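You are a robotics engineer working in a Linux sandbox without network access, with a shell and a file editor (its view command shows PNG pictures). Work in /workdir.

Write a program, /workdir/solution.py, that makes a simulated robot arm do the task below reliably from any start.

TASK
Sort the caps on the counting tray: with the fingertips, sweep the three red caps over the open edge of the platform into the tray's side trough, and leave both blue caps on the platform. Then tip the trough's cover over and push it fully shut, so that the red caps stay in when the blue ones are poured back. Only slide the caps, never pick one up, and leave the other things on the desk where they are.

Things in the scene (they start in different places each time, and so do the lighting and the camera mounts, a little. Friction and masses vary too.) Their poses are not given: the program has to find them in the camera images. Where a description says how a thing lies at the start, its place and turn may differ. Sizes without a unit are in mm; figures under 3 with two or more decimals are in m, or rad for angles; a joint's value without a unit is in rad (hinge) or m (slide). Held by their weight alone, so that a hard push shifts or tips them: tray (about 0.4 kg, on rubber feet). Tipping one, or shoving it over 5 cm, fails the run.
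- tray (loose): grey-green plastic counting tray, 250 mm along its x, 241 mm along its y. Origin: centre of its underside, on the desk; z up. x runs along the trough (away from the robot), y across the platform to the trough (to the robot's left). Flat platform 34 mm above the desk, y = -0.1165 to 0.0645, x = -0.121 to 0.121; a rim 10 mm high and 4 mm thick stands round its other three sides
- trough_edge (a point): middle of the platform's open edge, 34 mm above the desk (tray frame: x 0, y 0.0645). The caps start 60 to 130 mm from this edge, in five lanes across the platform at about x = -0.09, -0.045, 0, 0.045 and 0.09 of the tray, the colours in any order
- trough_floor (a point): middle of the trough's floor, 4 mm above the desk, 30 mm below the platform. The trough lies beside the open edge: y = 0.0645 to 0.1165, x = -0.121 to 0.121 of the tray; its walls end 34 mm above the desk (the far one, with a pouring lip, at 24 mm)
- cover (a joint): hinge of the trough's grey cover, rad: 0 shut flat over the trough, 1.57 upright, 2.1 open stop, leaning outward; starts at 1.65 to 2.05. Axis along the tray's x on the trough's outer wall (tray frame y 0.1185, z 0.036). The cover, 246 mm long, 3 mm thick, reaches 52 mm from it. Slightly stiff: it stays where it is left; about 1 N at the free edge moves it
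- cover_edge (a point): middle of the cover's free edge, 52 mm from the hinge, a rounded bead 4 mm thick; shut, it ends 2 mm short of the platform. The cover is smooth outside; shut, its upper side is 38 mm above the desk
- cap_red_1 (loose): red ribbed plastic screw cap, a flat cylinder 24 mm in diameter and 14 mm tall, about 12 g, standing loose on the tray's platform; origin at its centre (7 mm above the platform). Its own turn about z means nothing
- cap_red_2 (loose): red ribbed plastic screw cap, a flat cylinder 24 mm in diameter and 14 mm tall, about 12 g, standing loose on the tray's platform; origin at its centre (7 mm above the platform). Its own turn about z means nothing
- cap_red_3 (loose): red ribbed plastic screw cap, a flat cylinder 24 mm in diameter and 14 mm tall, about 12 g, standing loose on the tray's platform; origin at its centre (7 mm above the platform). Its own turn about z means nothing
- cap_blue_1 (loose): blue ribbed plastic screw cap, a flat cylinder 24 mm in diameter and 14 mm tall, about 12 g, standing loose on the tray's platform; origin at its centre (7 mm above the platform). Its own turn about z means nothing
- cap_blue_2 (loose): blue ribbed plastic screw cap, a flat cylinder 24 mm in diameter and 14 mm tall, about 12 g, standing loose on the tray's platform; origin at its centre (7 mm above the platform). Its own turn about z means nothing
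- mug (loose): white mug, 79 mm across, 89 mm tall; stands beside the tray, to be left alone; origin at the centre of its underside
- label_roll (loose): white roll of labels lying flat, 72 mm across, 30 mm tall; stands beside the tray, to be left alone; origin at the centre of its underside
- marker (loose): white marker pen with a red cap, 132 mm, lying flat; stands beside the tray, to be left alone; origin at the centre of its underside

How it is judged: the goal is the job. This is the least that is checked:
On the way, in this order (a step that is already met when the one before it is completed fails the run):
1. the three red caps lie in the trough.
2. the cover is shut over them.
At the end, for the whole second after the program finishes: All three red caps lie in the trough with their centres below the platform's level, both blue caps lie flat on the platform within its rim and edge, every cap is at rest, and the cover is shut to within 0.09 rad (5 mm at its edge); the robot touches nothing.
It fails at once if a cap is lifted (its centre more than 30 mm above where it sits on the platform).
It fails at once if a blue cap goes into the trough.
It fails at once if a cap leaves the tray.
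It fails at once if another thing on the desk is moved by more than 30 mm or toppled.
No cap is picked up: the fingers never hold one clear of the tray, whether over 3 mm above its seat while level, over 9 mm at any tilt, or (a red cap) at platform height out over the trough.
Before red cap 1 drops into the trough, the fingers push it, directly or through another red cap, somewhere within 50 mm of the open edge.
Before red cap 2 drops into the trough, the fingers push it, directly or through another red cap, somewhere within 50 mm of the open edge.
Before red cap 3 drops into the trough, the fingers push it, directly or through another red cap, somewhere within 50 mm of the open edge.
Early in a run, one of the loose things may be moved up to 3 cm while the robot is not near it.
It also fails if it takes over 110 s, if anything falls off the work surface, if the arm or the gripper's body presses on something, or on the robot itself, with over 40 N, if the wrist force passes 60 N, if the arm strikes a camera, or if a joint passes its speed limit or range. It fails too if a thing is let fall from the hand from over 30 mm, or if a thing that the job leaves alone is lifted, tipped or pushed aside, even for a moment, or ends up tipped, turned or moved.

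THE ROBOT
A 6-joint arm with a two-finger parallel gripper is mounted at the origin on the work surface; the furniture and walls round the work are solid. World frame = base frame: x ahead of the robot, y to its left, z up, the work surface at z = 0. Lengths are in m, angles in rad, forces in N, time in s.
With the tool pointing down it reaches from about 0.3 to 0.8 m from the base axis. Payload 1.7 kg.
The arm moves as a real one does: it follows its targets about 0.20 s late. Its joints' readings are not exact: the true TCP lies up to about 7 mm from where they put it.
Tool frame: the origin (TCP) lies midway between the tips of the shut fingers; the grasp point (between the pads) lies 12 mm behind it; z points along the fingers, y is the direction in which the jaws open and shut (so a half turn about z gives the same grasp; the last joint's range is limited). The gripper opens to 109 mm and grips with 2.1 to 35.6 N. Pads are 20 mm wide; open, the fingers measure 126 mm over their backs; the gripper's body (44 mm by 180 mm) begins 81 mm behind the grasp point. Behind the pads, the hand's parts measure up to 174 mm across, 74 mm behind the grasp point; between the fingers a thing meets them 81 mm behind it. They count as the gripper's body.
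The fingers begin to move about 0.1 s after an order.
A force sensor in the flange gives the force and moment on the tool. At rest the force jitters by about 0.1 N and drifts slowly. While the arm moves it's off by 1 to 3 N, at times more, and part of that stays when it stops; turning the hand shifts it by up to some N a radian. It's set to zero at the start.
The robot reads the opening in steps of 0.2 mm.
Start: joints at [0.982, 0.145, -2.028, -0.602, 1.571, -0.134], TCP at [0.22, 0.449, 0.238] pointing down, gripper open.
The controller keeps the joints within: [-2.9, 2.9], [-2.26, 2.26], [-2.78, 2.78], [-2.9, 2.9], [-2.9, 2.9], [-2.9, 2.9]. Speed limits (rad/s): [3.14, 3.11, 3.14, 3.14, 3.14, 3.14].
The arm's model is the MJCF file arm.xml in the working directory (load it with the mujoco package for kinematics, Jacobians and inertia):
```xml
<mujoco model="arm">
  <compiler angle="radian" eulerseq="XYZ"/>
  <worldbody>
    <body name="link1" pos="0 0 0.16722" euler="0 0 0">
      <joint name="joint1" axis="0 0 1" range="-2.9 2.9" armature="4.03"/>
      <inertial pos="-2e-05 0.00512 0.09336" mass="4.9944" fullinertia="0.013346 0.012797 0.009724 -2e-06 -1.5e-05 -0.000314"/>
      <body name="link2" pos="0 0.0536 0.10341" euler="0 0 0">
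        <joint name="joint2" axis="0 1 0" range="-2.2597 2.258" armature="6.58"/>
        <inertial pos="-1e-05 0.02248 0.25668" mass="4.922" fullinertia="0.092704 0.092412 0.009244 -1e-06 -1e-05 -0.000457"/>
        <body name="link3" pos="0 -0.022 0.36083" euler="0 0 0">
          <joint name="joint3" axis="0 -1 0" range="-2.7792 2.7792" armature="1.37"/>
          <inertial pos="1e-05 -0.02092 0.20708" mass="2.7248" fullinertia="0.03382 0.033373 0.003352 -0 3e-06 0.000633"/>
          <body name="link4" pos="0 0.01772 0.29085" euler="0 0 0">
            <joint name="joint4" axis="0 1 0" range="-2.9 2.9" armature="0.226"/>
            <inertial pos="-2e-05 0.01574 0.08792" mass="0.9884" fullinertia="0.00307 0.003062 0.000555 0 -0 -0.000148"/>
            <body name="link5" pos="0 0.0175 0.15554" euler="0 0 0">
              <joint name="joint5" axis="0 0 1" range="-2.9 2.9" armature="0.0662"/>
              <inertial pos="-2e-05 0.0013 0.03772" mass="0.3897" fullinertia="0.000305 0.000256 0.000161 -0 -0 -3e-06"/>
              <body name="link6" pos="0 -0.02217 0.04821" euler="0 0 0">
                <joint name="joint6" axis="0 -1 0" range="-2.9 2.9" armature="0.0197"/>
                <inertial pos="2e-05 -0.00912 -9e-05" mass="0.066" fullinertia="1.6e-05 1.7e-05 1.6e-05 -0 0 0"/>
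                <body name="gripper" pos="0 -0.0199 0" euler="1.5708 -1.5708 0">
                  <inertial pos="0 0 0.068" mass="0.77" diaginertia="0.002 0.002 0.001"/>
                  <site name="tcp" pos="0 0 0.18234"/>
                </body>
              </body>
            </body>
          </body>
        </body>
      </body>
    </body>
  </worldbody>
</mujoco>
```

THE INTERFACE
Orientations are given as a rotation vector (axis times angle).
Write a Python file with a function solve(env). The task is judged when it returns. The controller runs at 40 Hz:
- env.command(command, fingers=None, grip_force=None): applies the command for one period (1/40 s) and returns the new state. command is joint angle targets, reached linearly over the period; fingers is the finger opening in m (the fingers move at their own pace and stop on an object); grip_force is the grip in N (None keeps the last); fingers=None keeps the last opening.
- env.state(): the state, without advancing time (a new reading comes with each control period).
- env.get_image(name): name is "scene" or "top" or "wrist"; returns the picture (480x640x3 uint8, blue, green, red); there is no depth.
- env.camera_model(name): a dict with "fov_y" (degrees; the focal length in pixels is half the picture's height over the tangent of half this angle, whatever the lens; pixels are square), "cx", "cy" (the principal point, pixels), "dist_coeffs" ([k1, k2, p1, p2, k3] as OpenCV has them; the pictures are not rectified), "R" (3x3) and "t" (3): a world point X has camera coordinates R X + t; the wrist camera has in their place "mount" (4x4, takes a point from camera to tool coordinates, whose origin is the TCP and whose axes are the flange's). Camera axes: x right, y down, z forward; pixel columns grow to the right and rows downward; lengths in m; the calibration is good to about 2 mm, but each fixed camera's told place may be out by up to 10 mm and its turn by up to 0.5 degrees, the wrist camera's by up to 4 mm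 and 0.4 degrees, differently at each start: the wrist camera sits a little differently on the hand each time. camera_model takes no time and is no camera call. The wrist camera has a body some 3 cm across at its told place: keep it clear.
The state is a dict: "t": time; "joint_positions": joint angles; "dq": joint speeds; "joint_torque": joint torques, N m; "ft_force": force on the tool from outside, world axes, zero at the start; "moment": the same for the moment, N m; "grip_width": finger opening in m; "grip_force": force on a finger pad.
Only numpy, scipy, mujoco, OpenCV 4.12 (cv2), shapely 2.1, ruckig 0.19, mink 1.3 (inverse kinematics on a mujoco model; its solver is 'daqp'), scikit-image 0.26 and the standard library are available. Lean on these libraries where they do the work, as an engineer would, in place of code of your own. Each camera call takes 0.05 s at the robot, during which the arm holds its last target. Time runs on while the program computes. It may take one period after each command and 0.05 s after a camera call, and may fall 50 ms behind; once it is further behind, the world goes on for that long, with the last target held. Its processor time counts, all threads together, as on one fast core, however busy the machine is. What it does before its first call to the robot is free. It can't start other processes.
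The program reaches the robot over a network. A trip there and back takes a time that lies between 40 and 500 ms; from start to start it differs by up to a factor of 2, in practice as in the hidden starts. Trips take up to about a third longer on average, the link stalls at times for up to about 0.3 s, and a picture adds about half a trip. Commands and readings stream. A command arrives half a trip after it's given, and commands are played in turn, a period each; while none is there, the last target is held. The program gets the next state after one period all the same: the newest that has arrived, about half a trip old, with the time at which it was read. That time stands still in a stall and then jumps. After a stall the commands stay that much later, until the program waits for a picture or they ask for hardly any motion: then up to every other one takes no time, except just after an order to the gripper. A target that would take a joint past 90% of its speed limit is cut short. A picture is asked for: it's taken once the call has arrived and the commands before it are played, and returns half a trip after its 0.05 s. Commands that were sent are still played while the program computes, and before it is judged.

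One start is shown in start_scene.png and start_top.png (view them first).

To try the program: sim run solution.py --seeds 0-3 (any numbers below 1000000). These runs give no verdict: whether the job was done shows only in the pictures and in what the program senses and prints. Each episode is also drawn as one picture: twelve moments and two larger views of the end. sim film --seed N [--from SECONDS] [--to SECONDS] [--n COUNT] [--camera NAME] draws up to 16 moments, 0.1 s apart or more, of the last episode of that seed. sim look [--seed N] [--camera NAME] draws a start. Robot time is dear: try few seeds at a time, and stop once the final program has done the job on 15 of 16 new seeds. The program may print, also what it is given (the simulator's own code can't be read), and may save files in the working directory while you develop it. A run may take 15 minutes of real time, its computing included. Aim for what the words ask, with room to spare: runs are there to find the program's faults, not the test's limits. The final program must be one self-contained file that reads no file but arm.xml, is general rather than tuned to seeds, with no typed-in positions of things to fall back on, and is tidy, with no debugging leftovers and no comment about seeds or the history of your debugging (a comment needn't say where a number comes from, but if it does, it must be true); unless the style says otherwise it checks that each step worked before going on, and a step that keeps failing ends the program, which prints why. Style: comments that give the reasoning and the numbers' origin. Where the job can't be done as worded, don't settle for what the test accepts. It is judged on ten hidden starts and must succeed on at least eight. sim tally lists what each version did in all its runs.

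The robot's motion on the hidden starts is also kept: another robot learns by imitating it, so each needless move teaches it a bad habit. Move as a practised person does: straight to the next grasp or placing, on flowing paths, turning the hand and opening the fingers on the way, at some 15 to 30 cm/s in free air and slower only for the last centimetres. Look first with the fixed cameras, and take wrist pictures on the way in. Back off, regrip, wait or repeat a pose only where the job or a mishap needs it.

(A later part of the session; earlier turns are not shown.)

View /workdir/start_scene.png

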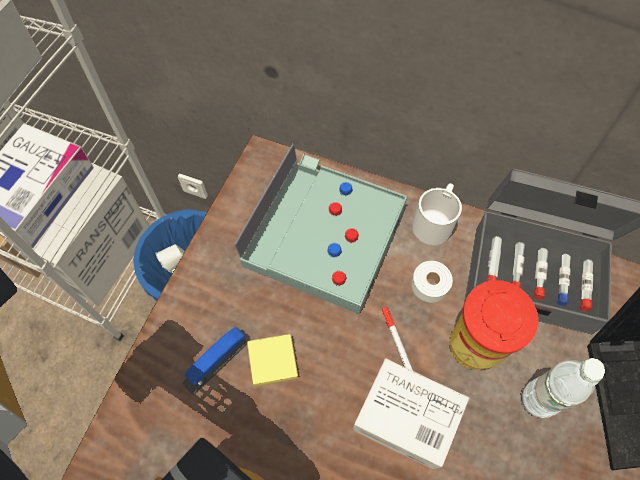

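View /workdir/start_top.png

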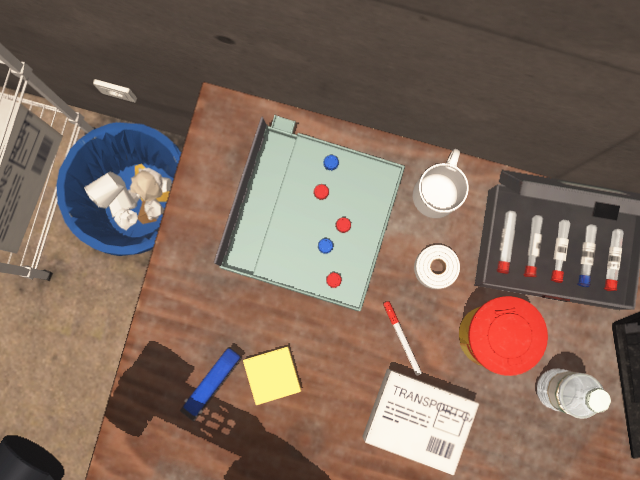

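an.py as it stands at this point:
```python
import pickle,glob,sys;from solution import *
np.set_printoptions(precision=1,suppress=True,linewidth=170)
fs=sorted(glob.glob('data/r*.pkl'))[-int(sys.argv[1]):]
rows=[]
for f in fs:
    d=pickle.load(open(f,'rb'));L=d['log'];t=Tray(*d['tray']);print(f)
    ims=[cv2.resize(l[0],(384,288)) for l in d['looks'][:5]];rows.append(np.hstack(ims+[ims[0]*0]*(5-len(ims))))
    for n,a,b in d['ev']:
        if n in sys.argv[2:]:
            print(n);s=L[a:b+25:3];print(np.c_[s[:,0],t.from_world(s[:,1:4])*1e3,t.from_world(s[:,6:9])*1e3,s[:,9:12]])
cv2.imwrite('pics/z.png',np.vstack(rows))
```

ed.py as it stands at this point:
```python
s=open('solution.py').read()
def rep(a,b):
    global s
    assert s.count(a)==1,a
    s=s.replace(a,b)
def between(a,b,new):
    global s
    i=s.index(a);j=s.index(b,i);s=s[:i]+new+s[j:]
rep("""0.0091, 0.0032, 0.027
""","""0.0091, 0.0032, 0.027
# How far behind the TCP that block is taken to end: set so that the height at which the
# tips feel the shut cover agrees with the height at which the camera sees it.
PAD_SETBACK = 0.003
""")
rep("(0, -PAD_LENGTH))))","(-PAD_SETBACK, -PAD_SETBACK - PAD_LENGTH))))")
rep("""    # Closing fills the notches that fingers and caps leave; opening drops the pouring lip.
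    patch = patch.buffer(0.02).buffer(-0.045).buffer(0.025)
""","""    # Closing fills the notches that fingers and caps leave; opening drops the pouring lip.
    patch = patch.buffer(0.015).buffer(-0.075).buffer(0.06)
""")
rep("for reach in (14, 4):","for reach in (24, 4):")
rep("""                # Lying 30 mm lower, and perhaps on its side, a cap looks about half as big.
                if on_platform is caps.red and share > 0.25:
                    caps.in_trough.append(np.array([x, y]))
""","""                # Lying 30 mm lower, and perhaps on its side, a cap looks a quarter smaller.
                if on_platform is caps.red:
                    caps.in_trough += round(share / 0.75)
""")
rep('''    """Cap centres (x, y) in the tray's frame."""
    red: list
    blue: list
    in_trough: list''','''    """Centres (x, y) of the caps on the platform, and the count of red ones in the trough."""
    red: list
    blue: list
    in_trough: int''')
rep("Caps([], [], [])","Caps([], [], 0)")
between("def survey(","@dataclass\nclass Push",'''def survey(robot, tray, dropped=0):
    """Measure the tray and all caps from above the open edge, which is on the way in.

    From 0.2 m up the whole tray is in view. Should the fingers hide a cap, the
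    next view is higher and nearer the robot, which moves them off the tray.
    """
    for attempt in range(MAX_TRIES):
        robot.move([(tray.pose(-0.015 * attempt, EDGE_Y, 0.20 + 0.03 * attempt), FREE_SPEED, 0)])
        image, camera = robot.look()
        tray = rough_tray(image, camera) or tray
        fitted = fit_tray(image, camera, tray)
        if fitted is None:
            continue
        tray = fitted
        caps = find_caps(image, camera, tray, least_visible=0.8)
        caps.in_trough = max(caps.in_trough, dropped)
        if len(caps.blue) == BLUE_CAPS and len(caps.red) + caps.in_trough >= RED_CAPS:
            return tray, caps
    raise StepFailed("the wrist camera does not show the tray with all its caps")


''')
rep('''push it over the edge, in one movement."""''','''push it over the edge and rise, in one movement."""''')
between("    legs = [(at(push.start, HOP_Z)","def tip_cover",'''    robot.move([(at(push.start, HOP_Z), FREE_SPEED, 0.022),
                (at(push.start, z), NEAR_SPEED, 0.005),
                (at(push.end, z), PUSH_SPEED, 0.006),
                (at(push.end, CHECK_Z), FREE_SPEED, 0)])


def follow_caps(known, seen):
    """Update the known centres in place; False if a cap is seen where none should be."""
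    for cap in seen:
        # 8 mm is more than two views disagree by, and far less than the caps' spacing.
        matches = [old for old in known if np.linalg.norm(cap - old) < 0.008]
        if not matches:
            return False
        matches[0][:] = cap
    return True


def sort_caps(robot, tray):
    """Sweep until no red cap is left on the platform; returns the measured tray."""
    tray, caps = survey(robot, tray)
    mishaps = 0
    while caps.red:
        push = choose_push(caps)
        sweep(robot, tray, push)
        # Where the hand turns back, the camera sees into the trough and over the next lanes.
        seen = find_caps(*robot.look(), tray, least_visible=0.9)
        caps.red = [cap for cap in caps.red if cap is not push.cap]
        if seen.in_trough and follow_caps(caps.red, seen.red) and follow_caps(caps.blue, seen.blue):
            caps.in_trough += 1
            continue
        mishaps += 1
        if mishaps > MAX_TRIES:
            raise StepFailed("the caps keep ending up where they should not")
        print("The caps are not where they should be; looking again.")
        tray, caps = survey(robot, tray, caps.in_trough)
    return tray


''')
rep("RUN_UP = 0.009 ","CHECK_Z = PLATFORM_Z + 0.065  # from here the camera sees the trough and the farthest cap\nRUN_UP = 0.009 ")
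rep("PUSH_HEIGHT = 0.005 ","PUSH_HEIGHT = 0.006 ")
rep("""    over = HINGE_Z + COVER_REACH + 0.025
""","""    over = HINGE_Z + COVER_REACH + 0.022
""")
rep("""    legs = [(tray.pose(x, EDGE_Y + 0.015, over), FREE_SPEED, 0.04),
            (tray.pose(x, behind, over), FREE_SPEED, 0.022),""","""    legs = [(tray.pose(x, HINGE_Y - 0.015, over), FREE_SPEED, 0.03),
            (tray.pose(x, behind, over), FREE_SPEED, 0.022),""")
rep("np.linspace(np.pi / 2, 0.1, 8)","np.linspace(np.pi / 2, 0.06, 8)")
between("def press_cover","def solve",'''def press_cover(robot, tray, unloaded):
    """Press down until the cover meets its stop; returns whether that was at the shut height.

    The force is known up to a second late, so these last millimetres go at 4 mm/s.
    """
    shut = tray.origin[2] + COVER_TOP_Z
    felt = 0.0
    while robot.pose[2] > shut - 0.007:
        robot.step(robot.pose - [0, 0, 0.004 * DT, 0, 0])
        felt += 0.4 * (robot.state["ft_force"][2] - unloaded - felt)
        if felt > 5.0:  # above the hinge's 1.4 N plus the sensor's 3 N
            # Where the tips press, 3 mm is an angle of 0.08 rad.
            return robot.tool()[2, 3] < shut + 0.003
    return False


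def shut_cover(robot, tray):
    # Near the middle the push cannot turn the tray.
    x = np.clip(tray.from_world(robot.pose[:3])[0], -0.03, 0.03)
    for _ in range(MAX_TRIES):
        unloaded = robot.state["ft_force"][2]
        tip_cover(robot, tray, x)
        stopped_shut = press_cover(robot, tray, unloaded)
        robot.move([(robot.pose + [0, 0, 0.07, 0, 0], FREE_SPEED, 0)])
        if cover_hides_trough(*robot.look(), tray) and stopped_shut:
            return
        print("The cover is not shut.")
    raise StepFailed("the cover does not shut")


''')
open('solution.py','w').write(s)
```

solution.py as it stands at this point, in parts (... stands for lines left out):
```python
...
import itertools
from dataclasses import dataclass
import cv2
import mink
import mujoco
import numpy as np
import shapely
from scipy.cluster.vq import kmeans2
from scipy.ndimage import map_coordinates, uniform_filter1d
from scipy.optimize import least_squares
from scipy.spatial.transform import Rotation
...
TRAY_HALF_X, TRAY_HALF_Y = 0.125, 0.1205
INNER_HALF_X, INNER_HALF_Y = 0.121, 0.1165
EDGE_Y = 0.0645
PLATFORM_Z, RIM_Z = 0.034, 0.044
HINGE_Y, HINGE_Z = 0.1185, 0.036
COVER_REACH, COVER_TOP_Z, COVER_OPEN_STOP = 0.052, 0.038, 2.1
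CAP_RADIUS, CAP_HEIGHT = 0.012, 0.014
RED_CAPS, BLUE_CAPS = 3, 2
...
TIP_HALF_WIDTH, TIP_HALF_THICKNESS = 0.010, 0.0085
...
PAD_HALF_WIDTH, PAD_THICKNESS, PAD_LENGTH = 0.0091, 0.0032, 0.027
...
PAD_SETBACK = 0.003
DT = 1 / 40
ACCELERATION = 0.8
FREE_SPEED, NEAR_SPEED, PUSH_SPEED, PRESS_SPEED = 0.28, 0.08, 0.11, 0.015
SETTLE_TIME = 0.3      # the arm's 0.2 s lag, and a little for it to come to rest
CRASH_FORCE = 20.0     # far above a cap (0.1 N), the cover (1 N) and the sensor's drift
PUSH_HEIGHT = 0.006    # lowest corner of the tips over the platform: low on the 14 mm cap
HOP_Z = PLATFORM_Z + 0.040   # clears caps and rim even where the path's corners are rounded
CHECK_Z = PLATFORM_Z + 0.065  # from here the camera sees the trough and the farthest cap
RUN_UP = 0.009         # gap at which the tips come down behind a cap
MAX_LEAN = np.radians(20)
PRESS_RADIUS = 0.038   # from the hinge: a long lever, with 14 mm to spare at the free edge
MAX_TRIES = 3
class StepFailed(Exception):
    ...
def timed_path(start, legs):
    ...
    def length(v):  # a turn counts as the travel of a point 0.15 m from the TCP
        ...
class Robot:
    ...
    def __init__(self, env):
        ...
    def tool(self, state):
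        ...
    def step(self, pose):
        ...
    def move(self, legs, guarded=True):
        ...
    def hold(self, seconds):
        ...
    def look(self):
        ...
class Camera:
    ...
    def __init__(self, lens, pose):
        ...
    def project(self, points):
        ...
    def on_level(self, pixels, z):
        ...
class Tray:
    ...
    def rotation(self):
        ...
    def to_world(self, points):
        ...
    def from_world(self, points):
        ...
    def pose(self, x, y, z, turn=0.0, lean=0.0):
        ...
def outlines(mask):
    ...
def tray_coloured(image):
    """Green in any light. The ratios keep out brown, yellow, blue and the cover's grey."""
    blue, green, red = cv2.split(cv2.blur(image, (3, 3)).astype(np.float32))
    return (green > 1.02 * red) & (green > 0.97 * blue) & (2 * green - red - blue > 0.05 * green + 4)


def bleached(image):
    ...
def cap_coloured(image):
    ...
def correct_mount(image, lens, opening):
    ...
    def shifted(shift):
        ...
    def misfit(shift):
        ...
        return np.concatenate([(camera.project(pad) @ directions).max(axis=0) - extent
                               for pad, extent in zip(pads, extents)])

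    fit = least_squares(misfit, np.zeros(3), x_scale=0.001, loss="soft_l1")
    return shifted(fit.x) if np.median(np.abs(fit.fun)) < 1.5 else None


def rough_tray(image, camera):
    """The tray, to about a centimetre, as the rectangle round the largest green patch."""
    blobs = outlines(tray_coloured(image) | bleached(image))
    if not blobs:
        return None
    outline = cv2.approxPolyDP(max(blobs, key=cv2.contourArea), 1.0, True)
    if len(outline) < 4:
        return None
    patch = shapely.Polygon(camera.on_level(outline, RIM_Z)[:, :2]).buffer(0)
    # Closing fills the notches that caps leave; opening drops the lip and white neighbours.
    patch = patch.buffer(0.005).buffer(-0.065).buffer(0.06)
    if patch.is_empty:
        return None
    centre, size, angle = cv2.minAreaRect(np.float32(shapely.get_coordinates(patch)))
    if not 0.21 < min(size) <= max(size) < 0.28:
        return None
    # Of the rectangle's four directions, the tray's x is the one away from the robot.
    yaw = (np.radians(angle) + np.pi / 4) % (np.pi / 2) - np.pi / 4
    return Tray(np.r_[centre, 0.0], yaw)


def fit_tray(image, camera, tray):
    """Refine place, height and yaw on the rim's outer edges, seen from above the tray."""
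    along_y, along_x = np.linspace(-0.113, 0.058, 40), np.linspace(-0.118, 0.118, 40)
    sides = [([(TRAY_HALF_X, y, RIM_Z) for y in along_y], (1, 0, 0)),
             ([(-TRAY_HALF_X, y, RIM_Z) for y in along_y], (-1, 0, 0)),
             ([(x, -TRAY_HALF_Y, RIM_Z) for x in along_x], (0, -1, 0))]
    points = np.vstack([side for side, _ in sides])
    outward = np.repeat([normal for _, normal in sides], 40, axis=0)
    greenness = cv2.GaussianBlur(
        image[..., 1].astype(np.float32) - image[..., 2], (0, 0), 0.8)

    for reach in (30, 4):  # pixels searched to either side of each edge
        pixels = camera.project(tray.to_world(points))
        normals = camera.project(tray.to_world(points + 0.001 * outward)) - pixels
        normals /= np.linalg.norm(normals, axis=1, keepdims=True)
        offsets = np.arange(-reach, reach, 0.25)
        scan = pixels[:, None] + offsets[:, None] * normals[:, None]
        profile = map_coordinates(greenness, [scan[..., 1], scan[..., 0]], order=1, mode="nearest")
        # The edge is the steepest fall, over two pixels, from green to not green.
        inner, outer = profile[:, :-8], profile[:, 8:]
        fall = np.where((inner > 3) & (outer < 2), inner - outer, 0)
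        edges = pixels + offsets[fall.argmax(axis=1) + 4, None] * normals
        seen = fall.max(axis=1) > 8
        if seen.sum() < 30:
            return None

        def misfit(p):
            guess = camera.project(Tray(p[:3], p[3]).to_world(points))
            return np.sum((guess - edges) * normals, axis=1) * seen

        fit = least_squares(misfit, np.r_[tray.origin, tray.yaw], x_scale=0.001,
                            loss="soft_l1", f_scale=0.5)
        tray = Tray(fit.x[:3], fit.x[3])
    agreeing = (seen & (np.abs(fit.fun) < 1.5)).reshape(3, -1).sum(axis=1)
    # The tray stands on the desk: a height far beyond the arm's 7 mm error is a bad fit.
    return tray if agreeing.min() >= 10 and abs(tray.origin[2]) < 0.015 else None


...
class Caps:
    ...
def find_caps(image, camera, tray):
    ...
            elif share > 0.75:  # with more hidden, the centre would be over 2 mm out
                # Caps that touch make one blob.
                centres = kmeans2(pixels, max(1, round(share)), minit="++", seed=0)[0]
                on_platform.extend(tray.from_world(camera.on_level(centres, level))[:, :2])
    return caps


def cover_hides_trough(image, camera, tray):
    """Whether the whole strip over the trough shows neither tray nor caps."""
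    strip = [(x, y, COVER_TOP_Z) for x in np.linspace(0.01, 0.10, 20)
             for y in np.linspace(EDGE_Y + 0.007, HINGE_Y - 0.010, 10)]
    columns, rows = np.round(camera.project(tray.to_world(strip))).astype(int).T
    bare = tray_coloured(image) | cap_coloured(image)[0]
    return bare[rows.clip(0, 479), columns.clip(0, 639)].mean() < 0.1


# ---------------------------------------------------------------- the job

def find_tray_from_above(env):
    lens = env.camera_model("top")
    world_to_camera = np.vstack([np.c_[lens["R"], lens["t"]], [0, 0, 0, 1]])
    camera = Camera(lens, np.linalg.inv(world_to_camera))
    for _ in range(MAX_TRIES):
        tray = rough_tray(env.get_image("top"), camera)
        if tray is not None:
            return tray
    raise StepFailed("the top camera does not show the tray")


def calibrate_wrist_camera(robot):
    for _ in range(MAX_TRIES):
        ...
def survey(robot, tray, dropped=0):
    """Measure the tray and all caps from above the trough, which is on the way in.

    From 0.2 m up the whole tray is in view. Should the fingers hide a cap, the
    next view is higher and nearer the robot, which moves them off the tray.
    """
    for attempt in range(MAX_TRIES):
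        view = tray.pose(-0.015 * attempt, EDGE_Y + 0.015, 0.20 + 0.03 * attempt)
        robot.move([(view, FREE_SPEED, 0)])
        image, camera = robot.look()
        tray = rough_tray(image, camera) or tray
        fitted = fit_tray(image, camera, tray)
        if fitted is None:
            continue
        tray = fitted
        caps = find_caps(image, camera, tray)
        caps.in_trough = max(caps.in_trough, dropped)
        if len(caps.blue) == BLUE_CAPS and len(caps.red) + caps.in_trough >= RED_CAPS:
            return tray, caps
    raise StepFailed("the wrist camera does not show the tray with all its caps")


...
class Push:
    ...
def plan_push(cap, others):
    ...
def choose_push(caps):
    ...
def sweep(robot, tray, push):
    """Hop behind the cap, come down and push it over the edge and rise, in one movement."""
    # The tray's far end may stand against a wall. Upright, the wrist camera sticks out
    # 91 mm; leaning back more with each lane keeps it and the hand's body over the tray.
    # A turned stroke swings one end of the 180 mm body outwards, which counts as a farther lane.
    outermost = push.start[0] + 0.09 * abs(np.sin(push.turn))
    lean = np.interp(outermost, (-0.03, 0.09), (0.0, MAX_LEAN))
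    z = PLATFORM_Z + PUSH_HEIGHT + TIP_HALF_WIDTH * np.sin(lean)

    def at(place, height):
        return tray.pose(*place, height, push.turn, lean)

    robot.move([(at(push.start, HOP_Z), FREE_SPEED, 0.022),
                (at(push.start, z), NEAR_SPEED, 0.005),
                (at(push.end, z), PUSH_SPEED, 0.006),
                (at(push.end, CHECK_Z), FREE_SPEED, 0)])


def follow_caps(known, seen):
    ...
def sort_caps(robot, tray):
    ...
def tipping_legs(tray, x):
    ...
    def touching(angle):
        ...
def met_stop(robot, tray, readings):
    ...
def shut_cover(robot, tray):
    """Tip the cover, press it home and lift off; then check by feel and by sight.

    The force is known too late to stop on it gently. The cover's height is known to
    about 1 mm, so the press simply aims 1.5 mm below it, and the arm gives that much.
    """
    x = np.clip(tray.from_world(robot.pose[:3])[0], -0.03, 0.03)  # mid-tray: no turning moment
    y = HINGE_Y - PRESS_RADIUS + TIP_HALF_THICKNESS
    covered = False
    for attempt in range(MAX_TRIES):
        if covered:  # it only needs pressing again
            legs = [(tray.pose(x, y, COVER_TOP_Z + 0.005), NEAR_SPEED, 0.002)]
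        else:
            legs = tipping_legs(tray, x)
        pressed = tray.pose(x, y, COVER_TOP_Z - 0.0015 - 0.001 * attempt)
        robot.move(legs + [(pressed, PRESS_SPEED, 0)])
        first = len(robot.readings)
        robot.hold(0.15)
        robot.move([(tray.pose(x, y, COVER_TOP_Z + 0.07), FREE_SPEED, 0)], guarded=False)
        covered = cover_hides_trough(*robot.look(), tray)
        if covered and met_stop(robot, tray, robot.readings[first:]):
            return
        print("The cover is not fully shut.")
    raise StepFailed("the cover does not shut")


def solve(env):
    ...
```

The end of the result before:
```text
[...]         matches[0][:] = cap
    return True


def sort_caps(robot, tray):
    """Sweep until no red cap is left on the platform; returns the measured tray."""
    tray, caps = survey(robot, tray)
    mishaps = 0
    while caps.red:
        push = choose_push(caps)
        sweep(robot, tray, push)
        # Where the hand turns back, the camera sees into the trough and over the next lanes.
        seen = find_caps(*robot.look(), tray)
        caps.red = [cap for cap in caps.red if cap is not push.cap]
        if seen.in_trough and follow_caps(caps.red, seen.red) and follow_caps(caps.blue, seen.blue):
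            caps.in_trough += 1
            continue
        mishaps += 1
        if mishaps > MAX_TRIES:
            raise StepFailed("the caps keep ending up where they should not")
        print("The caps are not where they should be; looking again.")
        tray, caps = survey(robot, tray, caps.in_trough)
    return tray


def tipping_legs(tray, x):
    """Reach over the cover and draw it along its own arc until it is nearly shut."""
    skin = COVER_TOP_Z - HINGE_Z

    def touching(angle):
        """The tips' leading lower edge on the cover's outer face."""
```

```bash
cd /workdir; cat > ed3.py <<'E'
exec(open('ed.py').read().split('rep("""0.0091')[0])
rep("aims 1.5 mm below it","aims 1.2 mm below it");rep("COVER_TOP_Z - 0.0015 -","COVER_TOP_Z - 0.0012 -")
rep("tray.pose(-0.015 * attempt, EDGE_Y + 0.015, 0.20 + 0.03 * attempt)","tray.pose(-0.005 - 0.015 * attempt, EDGE_Y + 0.015, 0.21 + 0.03 * attempt)")
rep("keeps it and the hand's body over the tray.","keeps it and the hand's body short of that end.")
rep("come down and push it over","come down, push it over")
open('solution.py','w').write(s)
E
python3 ed3.py
cat > inj.py <<'E'

_ft=find_tray_from_above
def find_tray_from_above(env):
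    t=_ft(env); return Tray(t.origin+[-0.022,0.022,0],t.yaw+0.08)
_pp=plan_push;_N={'push':0,'stop':0}
def plan_push(cap,others):
    if _N['push']==2: others=others+[cap+[0.008*(1 if cap[0]>0 else -1),0.07]]
    return _pp(cap,others)
_sw=sweep
def sweep(robot,tray,push):
    if _N['push']==0: push.end=push.end-[0,0.03]
    _N['push']+=1; _sw(robot,tray,push)
_ms=met_stop
def met_stop(*a):
    _N['stop']+=1; return _ms(*a) and _N['stop']>1
E
cat solution.py inj.py wrap.py > dev2.py; sim run dev2.py --seeds 30-31
```

```text
seed 30: ran (31.91 s)
  peaks (forces smoothed over 0.04 s; joint_speed as a share of its limit): {'wrist_N': 27.71, 'joint_speed': 0.47}
  printed:
    3.7 tray [513.5 -49.4  -4.7] 0.057
    3.7 caps [[-88, -5], [4, -38], [87, -24]] [[-46, -24], [46, -14]] 0
       push [-88.  -5.] turn 0 clear 9.0
    7.1 caps [[-90, 46], [4, -39]] [[-47, -25], [45, -14]] 0
    The caps are not where they should be; looking again.
    9.1 tray [513.4 -48.5  -4. ] 0.058
    9.1 caps [[4, -38], [87, -24]] [[-46, -24], [46, -14]] 0
    10.7 tray [512.2 -49.1  -5. ] 0.057
    10.7 caps [[-87, 45], [4, -38], [87, -24]] [[-46, -24], [46, -14]] 0
       push [-87.  45.] turn 0 clear 9.0
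    13.9 caps [[5, -40]] [[-46, -26], [46, -15]] 1
       push [  5. -40.] turn 20 clear 7.5
    18.0 caps [[88, -25]] [[-47, -26], [47, -15]] 2
       push [ 88. -25.] turn 0 clear 9.0
    21.9 caps [] [[45, -15]] 1
    26.4 cover_hides_trough True
    26.4 met_stop False
       contact z 39.5 force 21.0
    The cover is not fully shut.
    29.7 cover_hides_trough True
    29.7 met_stop True
       contact z 39.4 force 26.1
    Done: the red caps are in the trough and the cover is shut.
    data/r1799214692551185381.pkl
seed 31: ran (32.67 s)
  peaks (forces smoothed over 0.04 s; joint_speed as a share of its limit): {'wrist_N': 28.73, 'joint_speed': 0.45}
  printed:
    3.5 tray [495.2 -65.8  -3. ] -0.018
    3.5 caps [[-89, -63], [2, -51], [94, -29]] [[-40, -44], [43, -44]] 0
       push [-89. -63.] turn 0 clear 9.0
    7.5 caps [[-88, 43], [3, -50]] [[-40, -44]] 0
    The caps are not where they should be; looking again.
    9.4 tray [495.  -63.9  -1.9] -0.015
    9.4 caps [[2, -51], [94, -29]] [[-40, -44], [43, -44]] 0
    10.8 tray [494.4 -65.1  -3.9] -0.016
    10.8 caps [[2, -51], [94, -29]] [[-40, -44], [43, -44]] 0
    12.2 tray [494.5 -65.7  -4.1] -0.017
    12.2 caps [[-88, 42], [2, -51], [94, -29]] [[-40, -44], [43, -44]] 0
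       push [-88.  42.] turn 0 clear 9.0
    15.4 caps [[3, -51]] [[-40, -44]] 1
       push [  3. -51.] turn 20 clear 7.5
    19.4 caps [[96, -29]] [[-40, -45], [44, -45]] 2
       push [ 96. -29.] turn 0 clear 9.0
    23.2 caps [] [] 1
    27.5 cover_hides_trough True
    27.5 met_stop False
       contact z 38.6 force 21.6
    The cover is not fully shut.
    30.7 cover_hides_trough True
    30.7 met_stop True
       contact z 38.6 force 25.1
    Done: the red caps are in the trough and the cover is shut.
    data/r1799214692626272675.pkl
seed 30 drawn, picture: /workdir/pics/film_28_30.png
seed 31 drawn, picture: /workdir/pics/film_28_31.png
2 run
```

```bash
cd /workdir; cat > ed4.py <<'E'
exec(open('ed.py').read().split('rep("""0.0091')[0])
rep("tray.pose(-0.005 - 0.015 * attempt, EDGE_Y + 0.015, 0.21 + 0.03 * attempt)","tray.pose(-0.005 - 0.02 * attempt, EDGE_Y + 0.015, 0.21 + 0.04 * attempt, turn=0.06)")
rep("""which moves them off the tray.
""","""which moves them off the tray.
    The slight turn lays the rim across the pixel rows, so that their steps average out.
""")
open('solution.py','w').write(s)
E
python3 ed4.py; sim run solution.py --seeds 100-107
```

```text
seed 100: ran (22.14 s)
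  peaks (forces smoothed over 0.04 s; joint_speed as a share of its limit): {'wrist_N': 23.97, 'joint_speed': 0.43}
  printed:
    Done: the red caps are in the trough and the cover is shut.
seed 101: ran (21.98 s)
  peaks (forces smoothed over 0.04 s; joint_speed as a share of its limit): {'wrist_N': 22.76, 'joint_speed': 0.45}
  printed:
    Done: the red caps are in the trough and the cover is shut.
seed 102: ran (21.72 s)
  peaks (forces smoothed over 0.04 s; joint_speed as a share of its limit): {'wrist_N': 9.32, 'joint_speed': 0.43}
  printed:
    Done: the red caps are in the trough and the cover is shut.
seed 103: ran (22.52 s)
  peaks (forces smoothed over 0.04 s; joint_speed as a share of its limit): {'wrist_N': 14.84, 'joint_speed': 0.47}
  printed:
    Done: the red caps are in the trough and the cover is shut.
seed 104: ran (20.1 s)
  peaks (forces smoothed over 0.04 s; joint_speed as a share of its limit): {'wrist_N': 15.14, 'joint_speed': 0.47}
  printed:
    Done: the red caps are in the trough and the cover is shut.
seed 105: ran (19.86 s)
  peaks (forces smoothed over 0.04 s; joint_speed as a share of its limit): {'wrist_N': 16.97, 'joint_speed': 0.42}
  printed:
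    Done: the red caps are in the trough and the cover is shut.
seed 106: ran (29.35 s)
  peaks (forces smoothed over 0.04 s; joint_speed as a share of its limit): {'wrist_N': 28.34, 'joint_speed': 0.44}
  printed:
    The cover is not fully shut.
    The cover is not fully shut.
    The cover is not fully shut.
    Stopped: the cover does not shut.
seed 107: ran (21.48 s)
  peaks (forces smoothed over 0.04 s; joint_speed as a share of its limit): {'wrist_N': 17.39, 'joint_speed': 0.41}
  printed:
    Done: the red caps are in the trough and the cover is shut.
seed 100 drawn, picture: /workdir/pics/film_36_100.png
seed 101 drawn, picture: /workdir/pics/film_36_101.png
seed 102 drawn, picture: /workdir/pics/film_36_102.png
seed 103 drawn, picture: /workdir/pics/film_36_103.png
seed 104 drawn, picture: /workdir/pics/film_36_104.png
seed 105 drawn, picture: /workdir/pics/film_36_105.png
seed 106 drawn, picture: /workdir/pics/film_36_106.png
seed 107 drawn, picture: /workdir/pics/film_36_107.png
8 run
```

```bash
cd /workdir; cat solution.py wrap.py > dev.py; sim run dev.py --seeds 106; python3 an.py 1 shut_cover | sed -n '30,62p'
```

View /workdir/pics/film_36_106.png

```text
seed 106: ran (29.35 s)
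  peaks (forces smoothed over 0.04 s; joint_speed as a share of its limit): {'wrist_N': 28.34, 'joint_speed': 0.44}
  printed:
    3.4 tray [560.6 -93.3  -4.2] -0.021
    3.4 caps [[-86, -56], [47, -38], [86, -48]] [[-47, -62], [5, -55]] 0
       push [-86. -56.] turn 0 clear 9.0
    7.7 caps [[45, -38]] [[-47, -63], [5, -56]] 1
       push [ 45. -38.] turn 0 clear 9.0
    11.5 caps [[85, -48]] [[4, -56]] 1
       push [ 85. -48.] turn 0 clear 9.0
    15.1 caps [] [] 2
    19.4 cover_hides_trough False
    The cover is not fully shut.
    23.4 cover_hides_trough False
    The cover is not fully shut.
    27.4 cover_hides_trough False
    The cover is not fully shut.
    Stopped: the cover does not shut.
    data/r1799214788575491273.pkl
seed 106 drawn, picture: /workdir/pics/film_37_106.png
1 run
```

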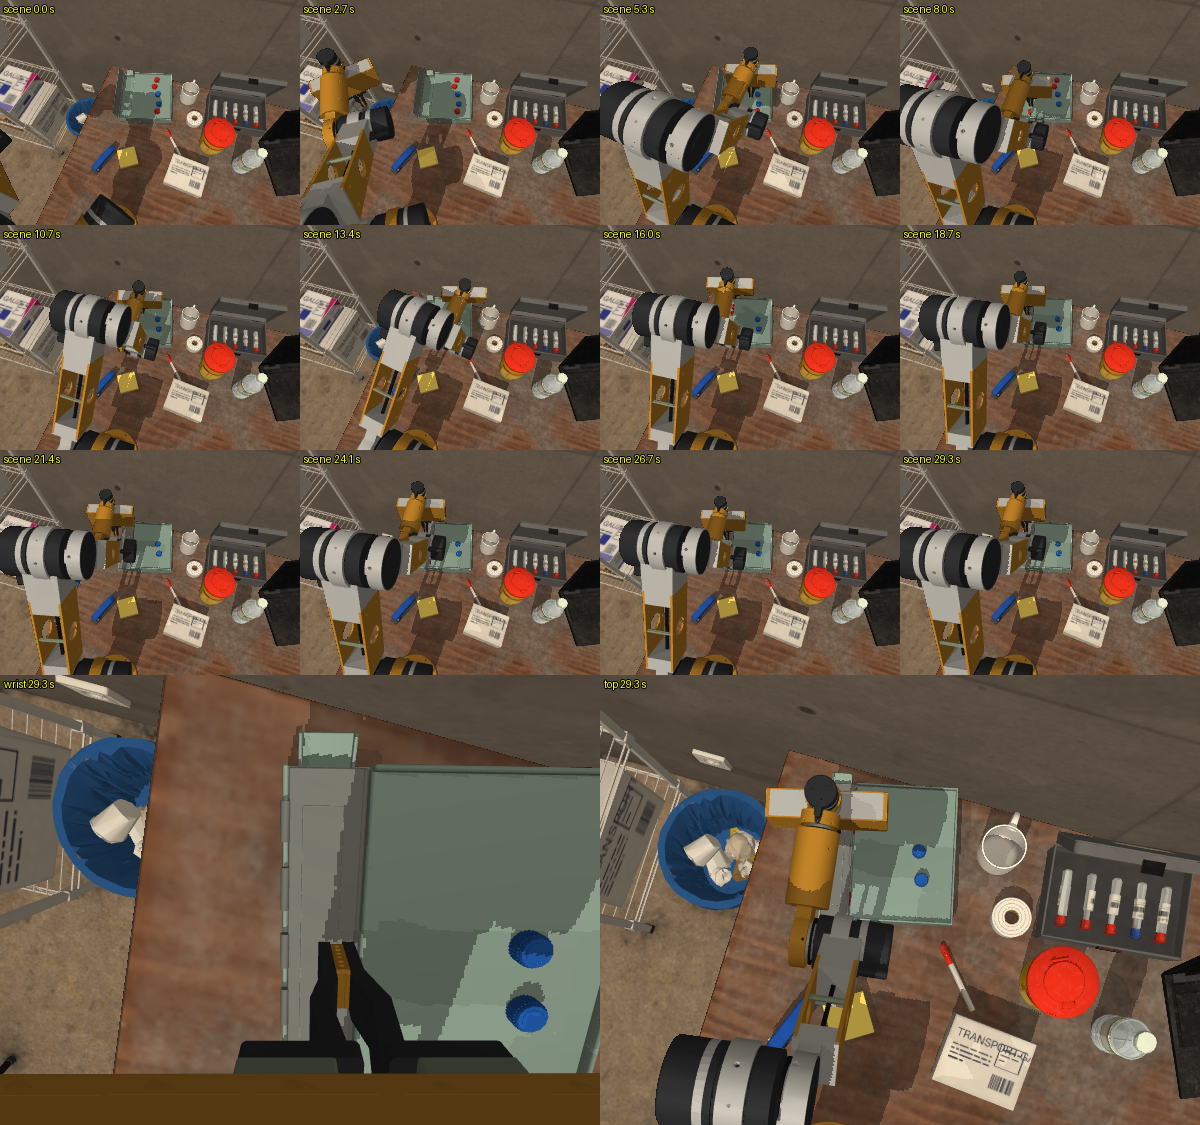

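```bash
cd /workdir; cat > t10.py <<'E'
import pickle,glob;from solution import *
np.set_printoptions(precision=2,suppress=True,linewidth=170)
for f in sorted(glob.glob('data/r*.pkl')):
    d=pickle.load(open(f,'rb'));t=Tray(*d['tray'])
    for i in (0,-1):
        im,R,p=d['looks'][i];T=np.eye(4);T[:3,:3]=R;T[:3,3]=p;c=Camera(d['wrist_m'],T)
        out=[]
        for ys in (np.linspace(EDGE_Y+.007,HINGE_Y-.01,10),np.linspace(EDGE_Y-.045,EDGE_Y-.01,10)):
            P=np.round(c.project(t.to_world([(x,y,.038) for x in np.linspace(.01,.1,20) for y in ys]))).astype(int)
            v=cv2.blur(im,(3,3))[P[:,1].clip(0,479),P[:,0].clip(0,639)].astype(float);e=(2*v[:,1]-v[:,0]-v[:,2])/v[:,1]
            out+=[np.percentile(e,[10,50,90]),np.median(v,0)]
        print(i,*out)
cv2.imwrite('pics/z.png',np.hstack([im,d['looks'][0][0],d['top']]))
E
python3 t10.py
```

View /workdir/pics/z.png

```text
0 [0.19 0.2  0.21] [103. 111.  99.] [0.2  0.2  0.21] [154. 169. 149.]
-1 [-0.02  0.    0.01] [117. 117. 118.] [0.2  0.21 0.22] [150. 165. 146.]
0 [0.22 0.23 0.25] [ 88. 100.  88.] [0.22 0.24 0.25] [87. 99. 87.]
-1 [-0.01  0.    0.02] [77. 81. 85.] [0.22 0.24 0.25] [152.5 175.  155. ]
0 [0.2  0.2  0.24] [185.  204.  181.5] [0.2  0.21 0.24] [178.5 197.  174.5]
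-1 [-0.01  0.    0.01] [70. 71. 73.] [0.21 0.22 0.24] [123.5 136.5 119. ]
0 [0.21 0.22 0.23] [87. 96. 83.] [0.22 0.22 0.23] [154. 171. 149.]
-1 [-0.35  0.22  0.23] [107. 117. 103.] [-0.03  0.07  0.22] [33. 33. 32.]
0 [0.21 0.22 0.23] [153. 175. 158.] [0.21 0.22 0.23] [155. 177. 159.]
-1 [0.03 0.22 0.23] [102.  115.5 104. ] [0.   0.12 0.22] [45. 55. 55.]
0 [0.2  0.21 0.22] [159. 172. 150.] [0.2  0.22 0.23] [153.  166.5 143.5]
-1 [0.03 0.04 0.06] [76.5 77.5 75. ] [0.21 0.22 0.23] [84. 91. 77.]
0 [0.21 0.21 0.22] [161. 178. 156.] [0.21 0.22 0.22] [159. 175. 153.]
-1 [-0.02 -0.01  0.  ] [133. 134. 137.] [0.21 0.22 0.23] [162. 179. 156.]
0 [0.17 0.21 0.23] [160.5 182.5 163. ] [0.18 0.21 0.24] [196. 221. 200.]
-1 [0.04 0.05 0.07] [ 97.  104.5 106.5] [0.15 0.23 0.24] [183.  208.5 186. ]
0 [0.22 0.23 0.24] [114. 130. 117.] [0.23 0.24 0.24] [163. 188. 168.]
-1 [0.01 0.02 0.04] [129. 141. 150.] [0.23 0.24 0.25] [154.5 179.  160. ]
0 [0.21 0.22 0.23] [116.5 129.  112.5] [0.22 0.23 0.23] [147. 163. 141.]
-1 [0.01 0.03 0.04] [115.  119.  119.5] [0.22 0.23 0.24] [151. 167. 145.]
0 [0.2  0.21 0.22] [175.  191.5 168. ] [0.2  0.21 0.22] [175.  191.5 168. ]
-1 [0.03 0.04 0.05] [140.5 148.  150. ] [0.2  0.21 0.22] [177. 193. 170.]
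0 [0.21 0.22 0.23] [134.5 150.5 133.5] [0.21 0.22 0.23] [167.  187.  165.5]
-1 [-0.04 -0.02  0.  ] [80.  81.  84.5] [0.21 0.22 0.24] [107. 121. 106.]
0 [0.19 0.2  0.21] [175.  190.  166.5] [0.2  0.21 0.22] [186. 203. 177.]
-1 [-0.03 -0.02 -0.01] [147. 145. 145.] [0.2  0.21 0.22] [164. 180. 156.]
0 [0.22 0.23 0.24] [129. 145. 127.] [0.22 0.23 0.24] [148. 165. 145.]
-1 [-0.02 -0.02  0.  ] [120. 126. 132.] [0.22 0.23 0.24] [127. 142. 123.]
0 [0.21 0.22 0.23] [169.5 182.  155. ] [0.21 0.22 0.22] [174. 187. 160.]
-1 [0.   0.01 0.02] [138. 138. 137.] [0.21 0.22 0.22] [171. 184. 157.]
0 [0.18 0.21 0.22] [188.  212.  191.5] [0.2  0.21 0.22] [184. 208. 187.]
-1 [-0.01  0.    0.01] [136. 145. 154.] [0.21 0.22 0.23] [172. 195. 175.]
0 [0.19 0.21 0.22] [161. 175. 153.] [0.2  0.21 0.22] [120. 131. 114.]
-1 [0.06 0.07 0.08] [135. 142. 141.] [0.19 0.2  0.21] [120. 129. 114.]
```

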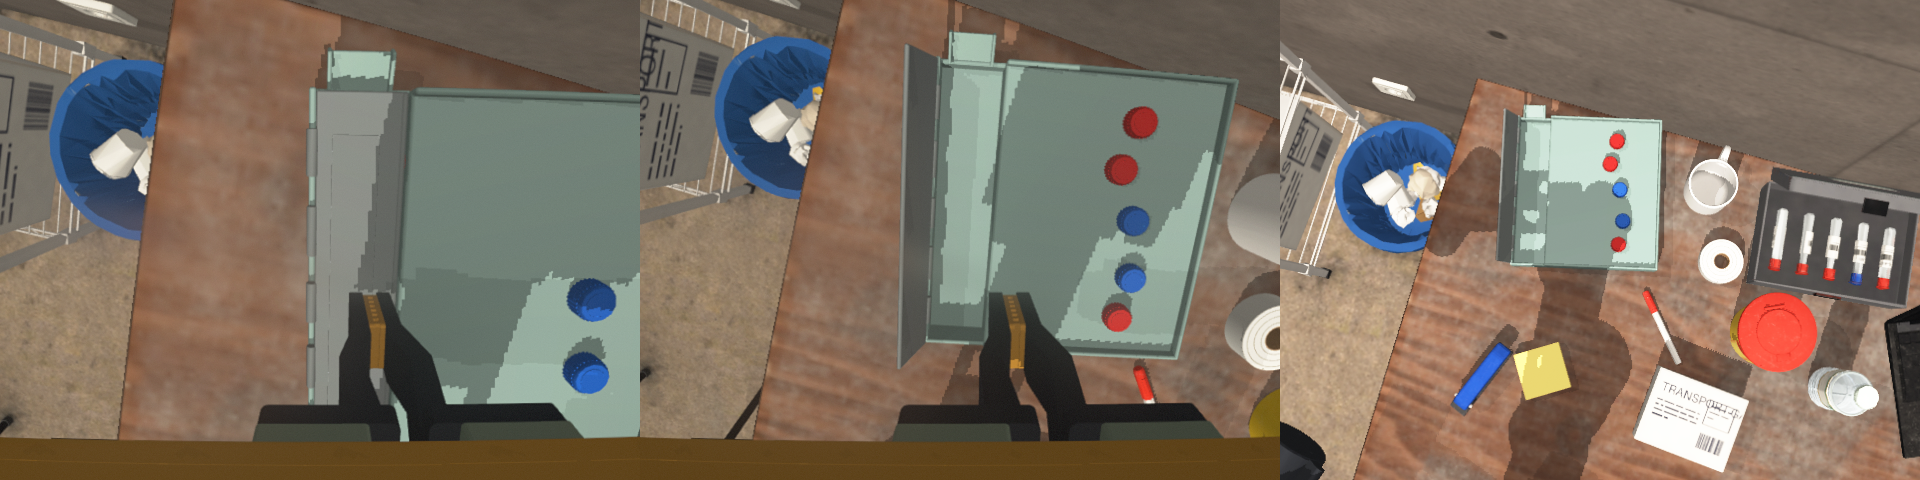

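```bash
cd /workdir; cat > ed5.py <<'E'
exec(open('ed.py').read().split('rep("""0.0091')[0])
between("def cover_hides_trough","# ---------------------------------------------------------------- the job",'''def cover_hides_trough(image, camera, tray):
    """Whether the strip over the trough is grey, rather than as green as the platform.

    The two are compared in one picture because the light can tint the cover green too.
    """
    smooth = cv2.blur(image, (3, 3)).astype(float)

    def greenness(y_from, y_to):  # sampled beyond the fingers, which hide the near half
        strip = [(x, y, COVER_TOP_Z) for x in np.linspace(0.03, 0.10, 20)
                 for y in np.linspace(y_from, y_to, 10)]
        columns, rows = np.round(camera.project(tray.to_world(strip))).astype(int).T
        blue, green, red = smooth[rows.clip(0, 479), columns.clip(0, 639)].T
        return (2 * green - red - blue) / (green + 1)

    platform = np.median(greenness(EDGE_Y - 0.045, EDGE_Y - 0.010))
    return np.mean(greenness(EDGE_Y + 0.007, HINGE_Y - 0.010) > 0.7 * platform) < 0.1


''')
between("def rough_tray","def fit_tray",'''def rough_tray(image, camera):
    """The tray, to about a centimetre, as the rectangle round a green patch of its size."""
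    blobs = outlines(tray_coloured(image) | bleached(image))
    for blob in sorted(blobs, key=cv2.contourArea, reverse=True)[:3]:
        outline = cv2.approxPolyDP(blob, 1.0, True)
        if len(outline) < 4:
            continue
        patch = shapely.Polygon(camera.on_level(outline, RIM_Z)[:, :2]).buffer(0)
        # Closing fills the notches that caps leave; opening drops the lip and white neighbours.
        patch = patch.buffer(0.005).buffer(-0.065).buffer(0.06)
        if patch.is_empty:
            continue
        centre, size, angle = cv2.minAreaRect(np.float32(shapely.get_coordinates(patch)))
        if 0.21 < min(size) and max(size) < 0.29:
            # Of the rectangle's four directions, the tray's x is the one away from the robot.
            yaw = (np.radians(angle) + np.pi / 4) % (np.pi / 2) - np.pi / 4
            return Tray(np.r_[centre, 0.0], yaw)
    return None


''')
rep("Green in any light. The ratios keep out brown, yellow, blue and the cover's grey.","Green, whether lit or shaded. The ratios keep out brown, yellow, blue and plain grey.")
open('solution.py','w').write(s)
E
python3 ed5.py; cat > t11.py <<'E'
import pickle,glob;from solution import *
np.set_printoptions(precision=0,suppress=True,linewidth=170)
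def topcam(l): return Camera(l,np.linalg.inv(np.vstack([np.c_[l["R"], l["t"]], [0, 0, 0, 1]])))
import itertools
for f in sorted(glob.glob('data/*.pkl')):
    d=pickle.load(open(f,'rb'));h=cv2.cvtColor(d['wrist'],cv2.COLOR_BGR2HSV)
    k=cv2.inRange(h,(15,150,35),(28,255,255));k[:280]=0;k[390:]=0;k[:,:190]=0;k=cv2.erode(k,np.ones((5,5)))>0
    o=[np.percentile(h[k],1,axis=0),np.percentile(h[k],99,axis=0)]
    m0=correct_mount(d['wrist'],d['wrist_m'],.1087);r0=rough_tray(d['top'],topcam(d['top_m']));dm=[];dr=[]
    for g in [(1.08,1,.92),(.92,1,1.08),(1,1.06,1),(1,.97,1),(.6,.6,.6),(1.12,1.12,1.12)]:
        T=lambda im:np.uint8(np.clip(im*np.array(g),0,255))
        m=correct_mount(T(d['wrist']),d['wrist_m'],.1087);dm.append(np.nan if m is None else abs(m-m0).max()*1e4)
        r=rough_tray(T(d['top']),topcam(d['top_m']));dr.append(np.nan if r is None else np.linalg.norm(r.origin-r0.origin)*1e3)
    c=[]
    for im,R,p in d.get('looks',[]):
        T=np.eye(4);T[:3,:3]=R;T[:3,3]=p;c.append(int(cover_hides_trough(im,Camera(d['wrist_m'],T),Tray(*d['tray']))))
    print(*o,np.array(dm),np.array(dr),c)
E
python3 t11.py
```

```text
[ 16. 167. 103.] [ 18. 194. 148.] [1. 1. 0. 0. 0. 0.] [1. 2. 6. 1. 0. 0.] []
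[ 17. 178.  84.] [ 19. 197. 231.] [0. 2. 0. 0. 1. 0.] [ 1. nan  1.  3.  1.  0.] []
[ 18. 173. 106.] [ 19. 190. 124.] [2. 1. 0. 0. 0. 0.] [ 0. nan  1. nan nan  0.] []
[ 18. 174.  96.] [ 19. 193. 198.] [2. 1. 0. 0. 0. 0.] [ 0. nan 16.  2.  0.  1.] []
[ 17. 165.  83.] [ 18. 189. 160.] [1. 2. 0. 0. 1. 1.] [ 0. nan  1.  0.  0.  0.] []
[ 17. 176.  83.] [ 19. 195. 196.] [2. 0. 0. 0. 0. 0.] [ 0. nan  1. nan  0.  0.] []
[ 18. 179.  83.] [ 19. 199. 165.] [1. 1. 0. 0. 0. 0.] [ 3. nan  4. nan nan  0.] []
[ 17. 176.  78.] [ 19. 203. 103.] [1. 2. 0. 1. 1. 0.] [ 1. nan 14.  1.  0.  1.] []
[ 17. 180. 101.] [ 18. 197. 167.] [1. 2. 0. 0. 0. 0.] [ 1. nan  0. nan nan  0.] []
[ 17. 178.  83.] [ 19. 197. 232.] [0. 0. 0. 0. 0. 0.] [0. 1. 1. 1. 0. 0.] []
[ 18. 175.  93.] [ 19. 192. 176.] [1. 1. 0. 0. 0. 0.] [ 2. nan 13. nan nan  1.] []
[ 17. 166. 110.] [ 19. 184. 150.] [5. 0. 0. 0. 0. 0.] [ 1. nan  2.  4.  1.  1.] []
[ 17. 178.  83.] [ 19. 197. 232.] [0. 0. 0. 0. 0. 0.] [0. 1. 1. 1. 0. 0.] [0, 0, 0, 0, 1]
[ 17. 180. 101.] [ 18. 197. 167.] [1. 2. 0. 0. 0. 0.] [ 1. nan  0. nan nan  0.] [0, 0, 0, 0, 0, 0, 1]
[ 18. 173. 106.] [ 19. 190. 124.] [1. 1. 0. 0. 0. 0.] [ 0. nan  1. nan nan  0.] [0, 0, 0, 0, 1]
[ 17. 178.  84.] [ 19. 197. 231.] [1. 2. 0. 0. 0. 0.] [ 1. nan  1.  3.  1.  0.] [0, 0, 0, 0]
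[ 16. 167. 103.] [ 18. 195. 149.] [1. 1. 0. 0. 0. 0.] [1. 2. 6. 1. 0. 0.] [0, 0, 0, 0, 0]
[ 18. 173.  96.] [ 19. 193. 198.] [2. 0. 0. 0. 0. 0.] [ 0. nan 16.  2.  0.  1.] [0, 0, 0, 0, 1]
[ 17. 165.  84.] [ 18. 189. 160.] [1. 2. 0. 0. 0. 0.] [ 0. nan  1.  0.  0.  0.] [0, 0, 0, 0, 1]
[ 17. 177.  83.] [ 19. 195. 196.] [2. 0. 0. 0. 0. 0.] [ 0. nan  1. nan  0.  0.] [0, 0, 0, 0, 1]
[ 17. 180.  98.] [ 18. 196. 225.] [1. 0. 0. 1. 0. 1.] [ 1. nan  0.  1.  0.  1.] [0, 0, 0, 0, 1]
[ 17. 164. 100.] [ 19. 188. 223.] [0. 1. 0. 0. 0. 0.] [1. 0. 3. 0. 1. 1.] [0, 0, 0, 0, 1]
[ 17. 176.  81.] [ 20. 195. 246.] [1. 1. 0. 0. 1. 0.] [ 2. nan 13. nan nan  0.] [0, 0, 0, 0, 1]
[ 17. 178.  78.] [ 19. 201. 159.] [2. 1. 0. 1. 1. 0.] [ 0. nan  0. nan nan  0.] [0, 0, 0, 0, 1]
[ 17. 173.  72.] [ 19. 196. 174.] [2. 2. 1. 0. 0. 0.] [ 1. nan  0. nan nan  1.] [0, 0, 0, 0, 1]
[ 17. 177.  80.] [ 19. 197. 229.] [2. 1. 0. 0. 0. 0.] [ 1. nan  1. nan  0.  0.] [0, 0, 0, 0, 1]
[ 18. 172.  88.] [ 20. 191. 216.] [1. 2. 0. 0. 0. 0.] [nan  1.  2.  0.  1.  1.] [0, 0, 0, 0, 0, 0, 0, 1, 1]
[ 17. 174.  75.] [ 19. 201. 123.] [1. 1. 0. 0. 1. 0.] [ 1. nan  1. nan  0.  0.] [0, 0, 0, 0, 0, 0, 0, 0, 1, 1]
[ 17. 158.  97.] [ 18. 181. 172.] [6. 1. 0. 0. 1. 0.] [ 1.  1. 13.  1.  0.  1.] [0, 0, 0, 0, 1, 1, 1]
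```

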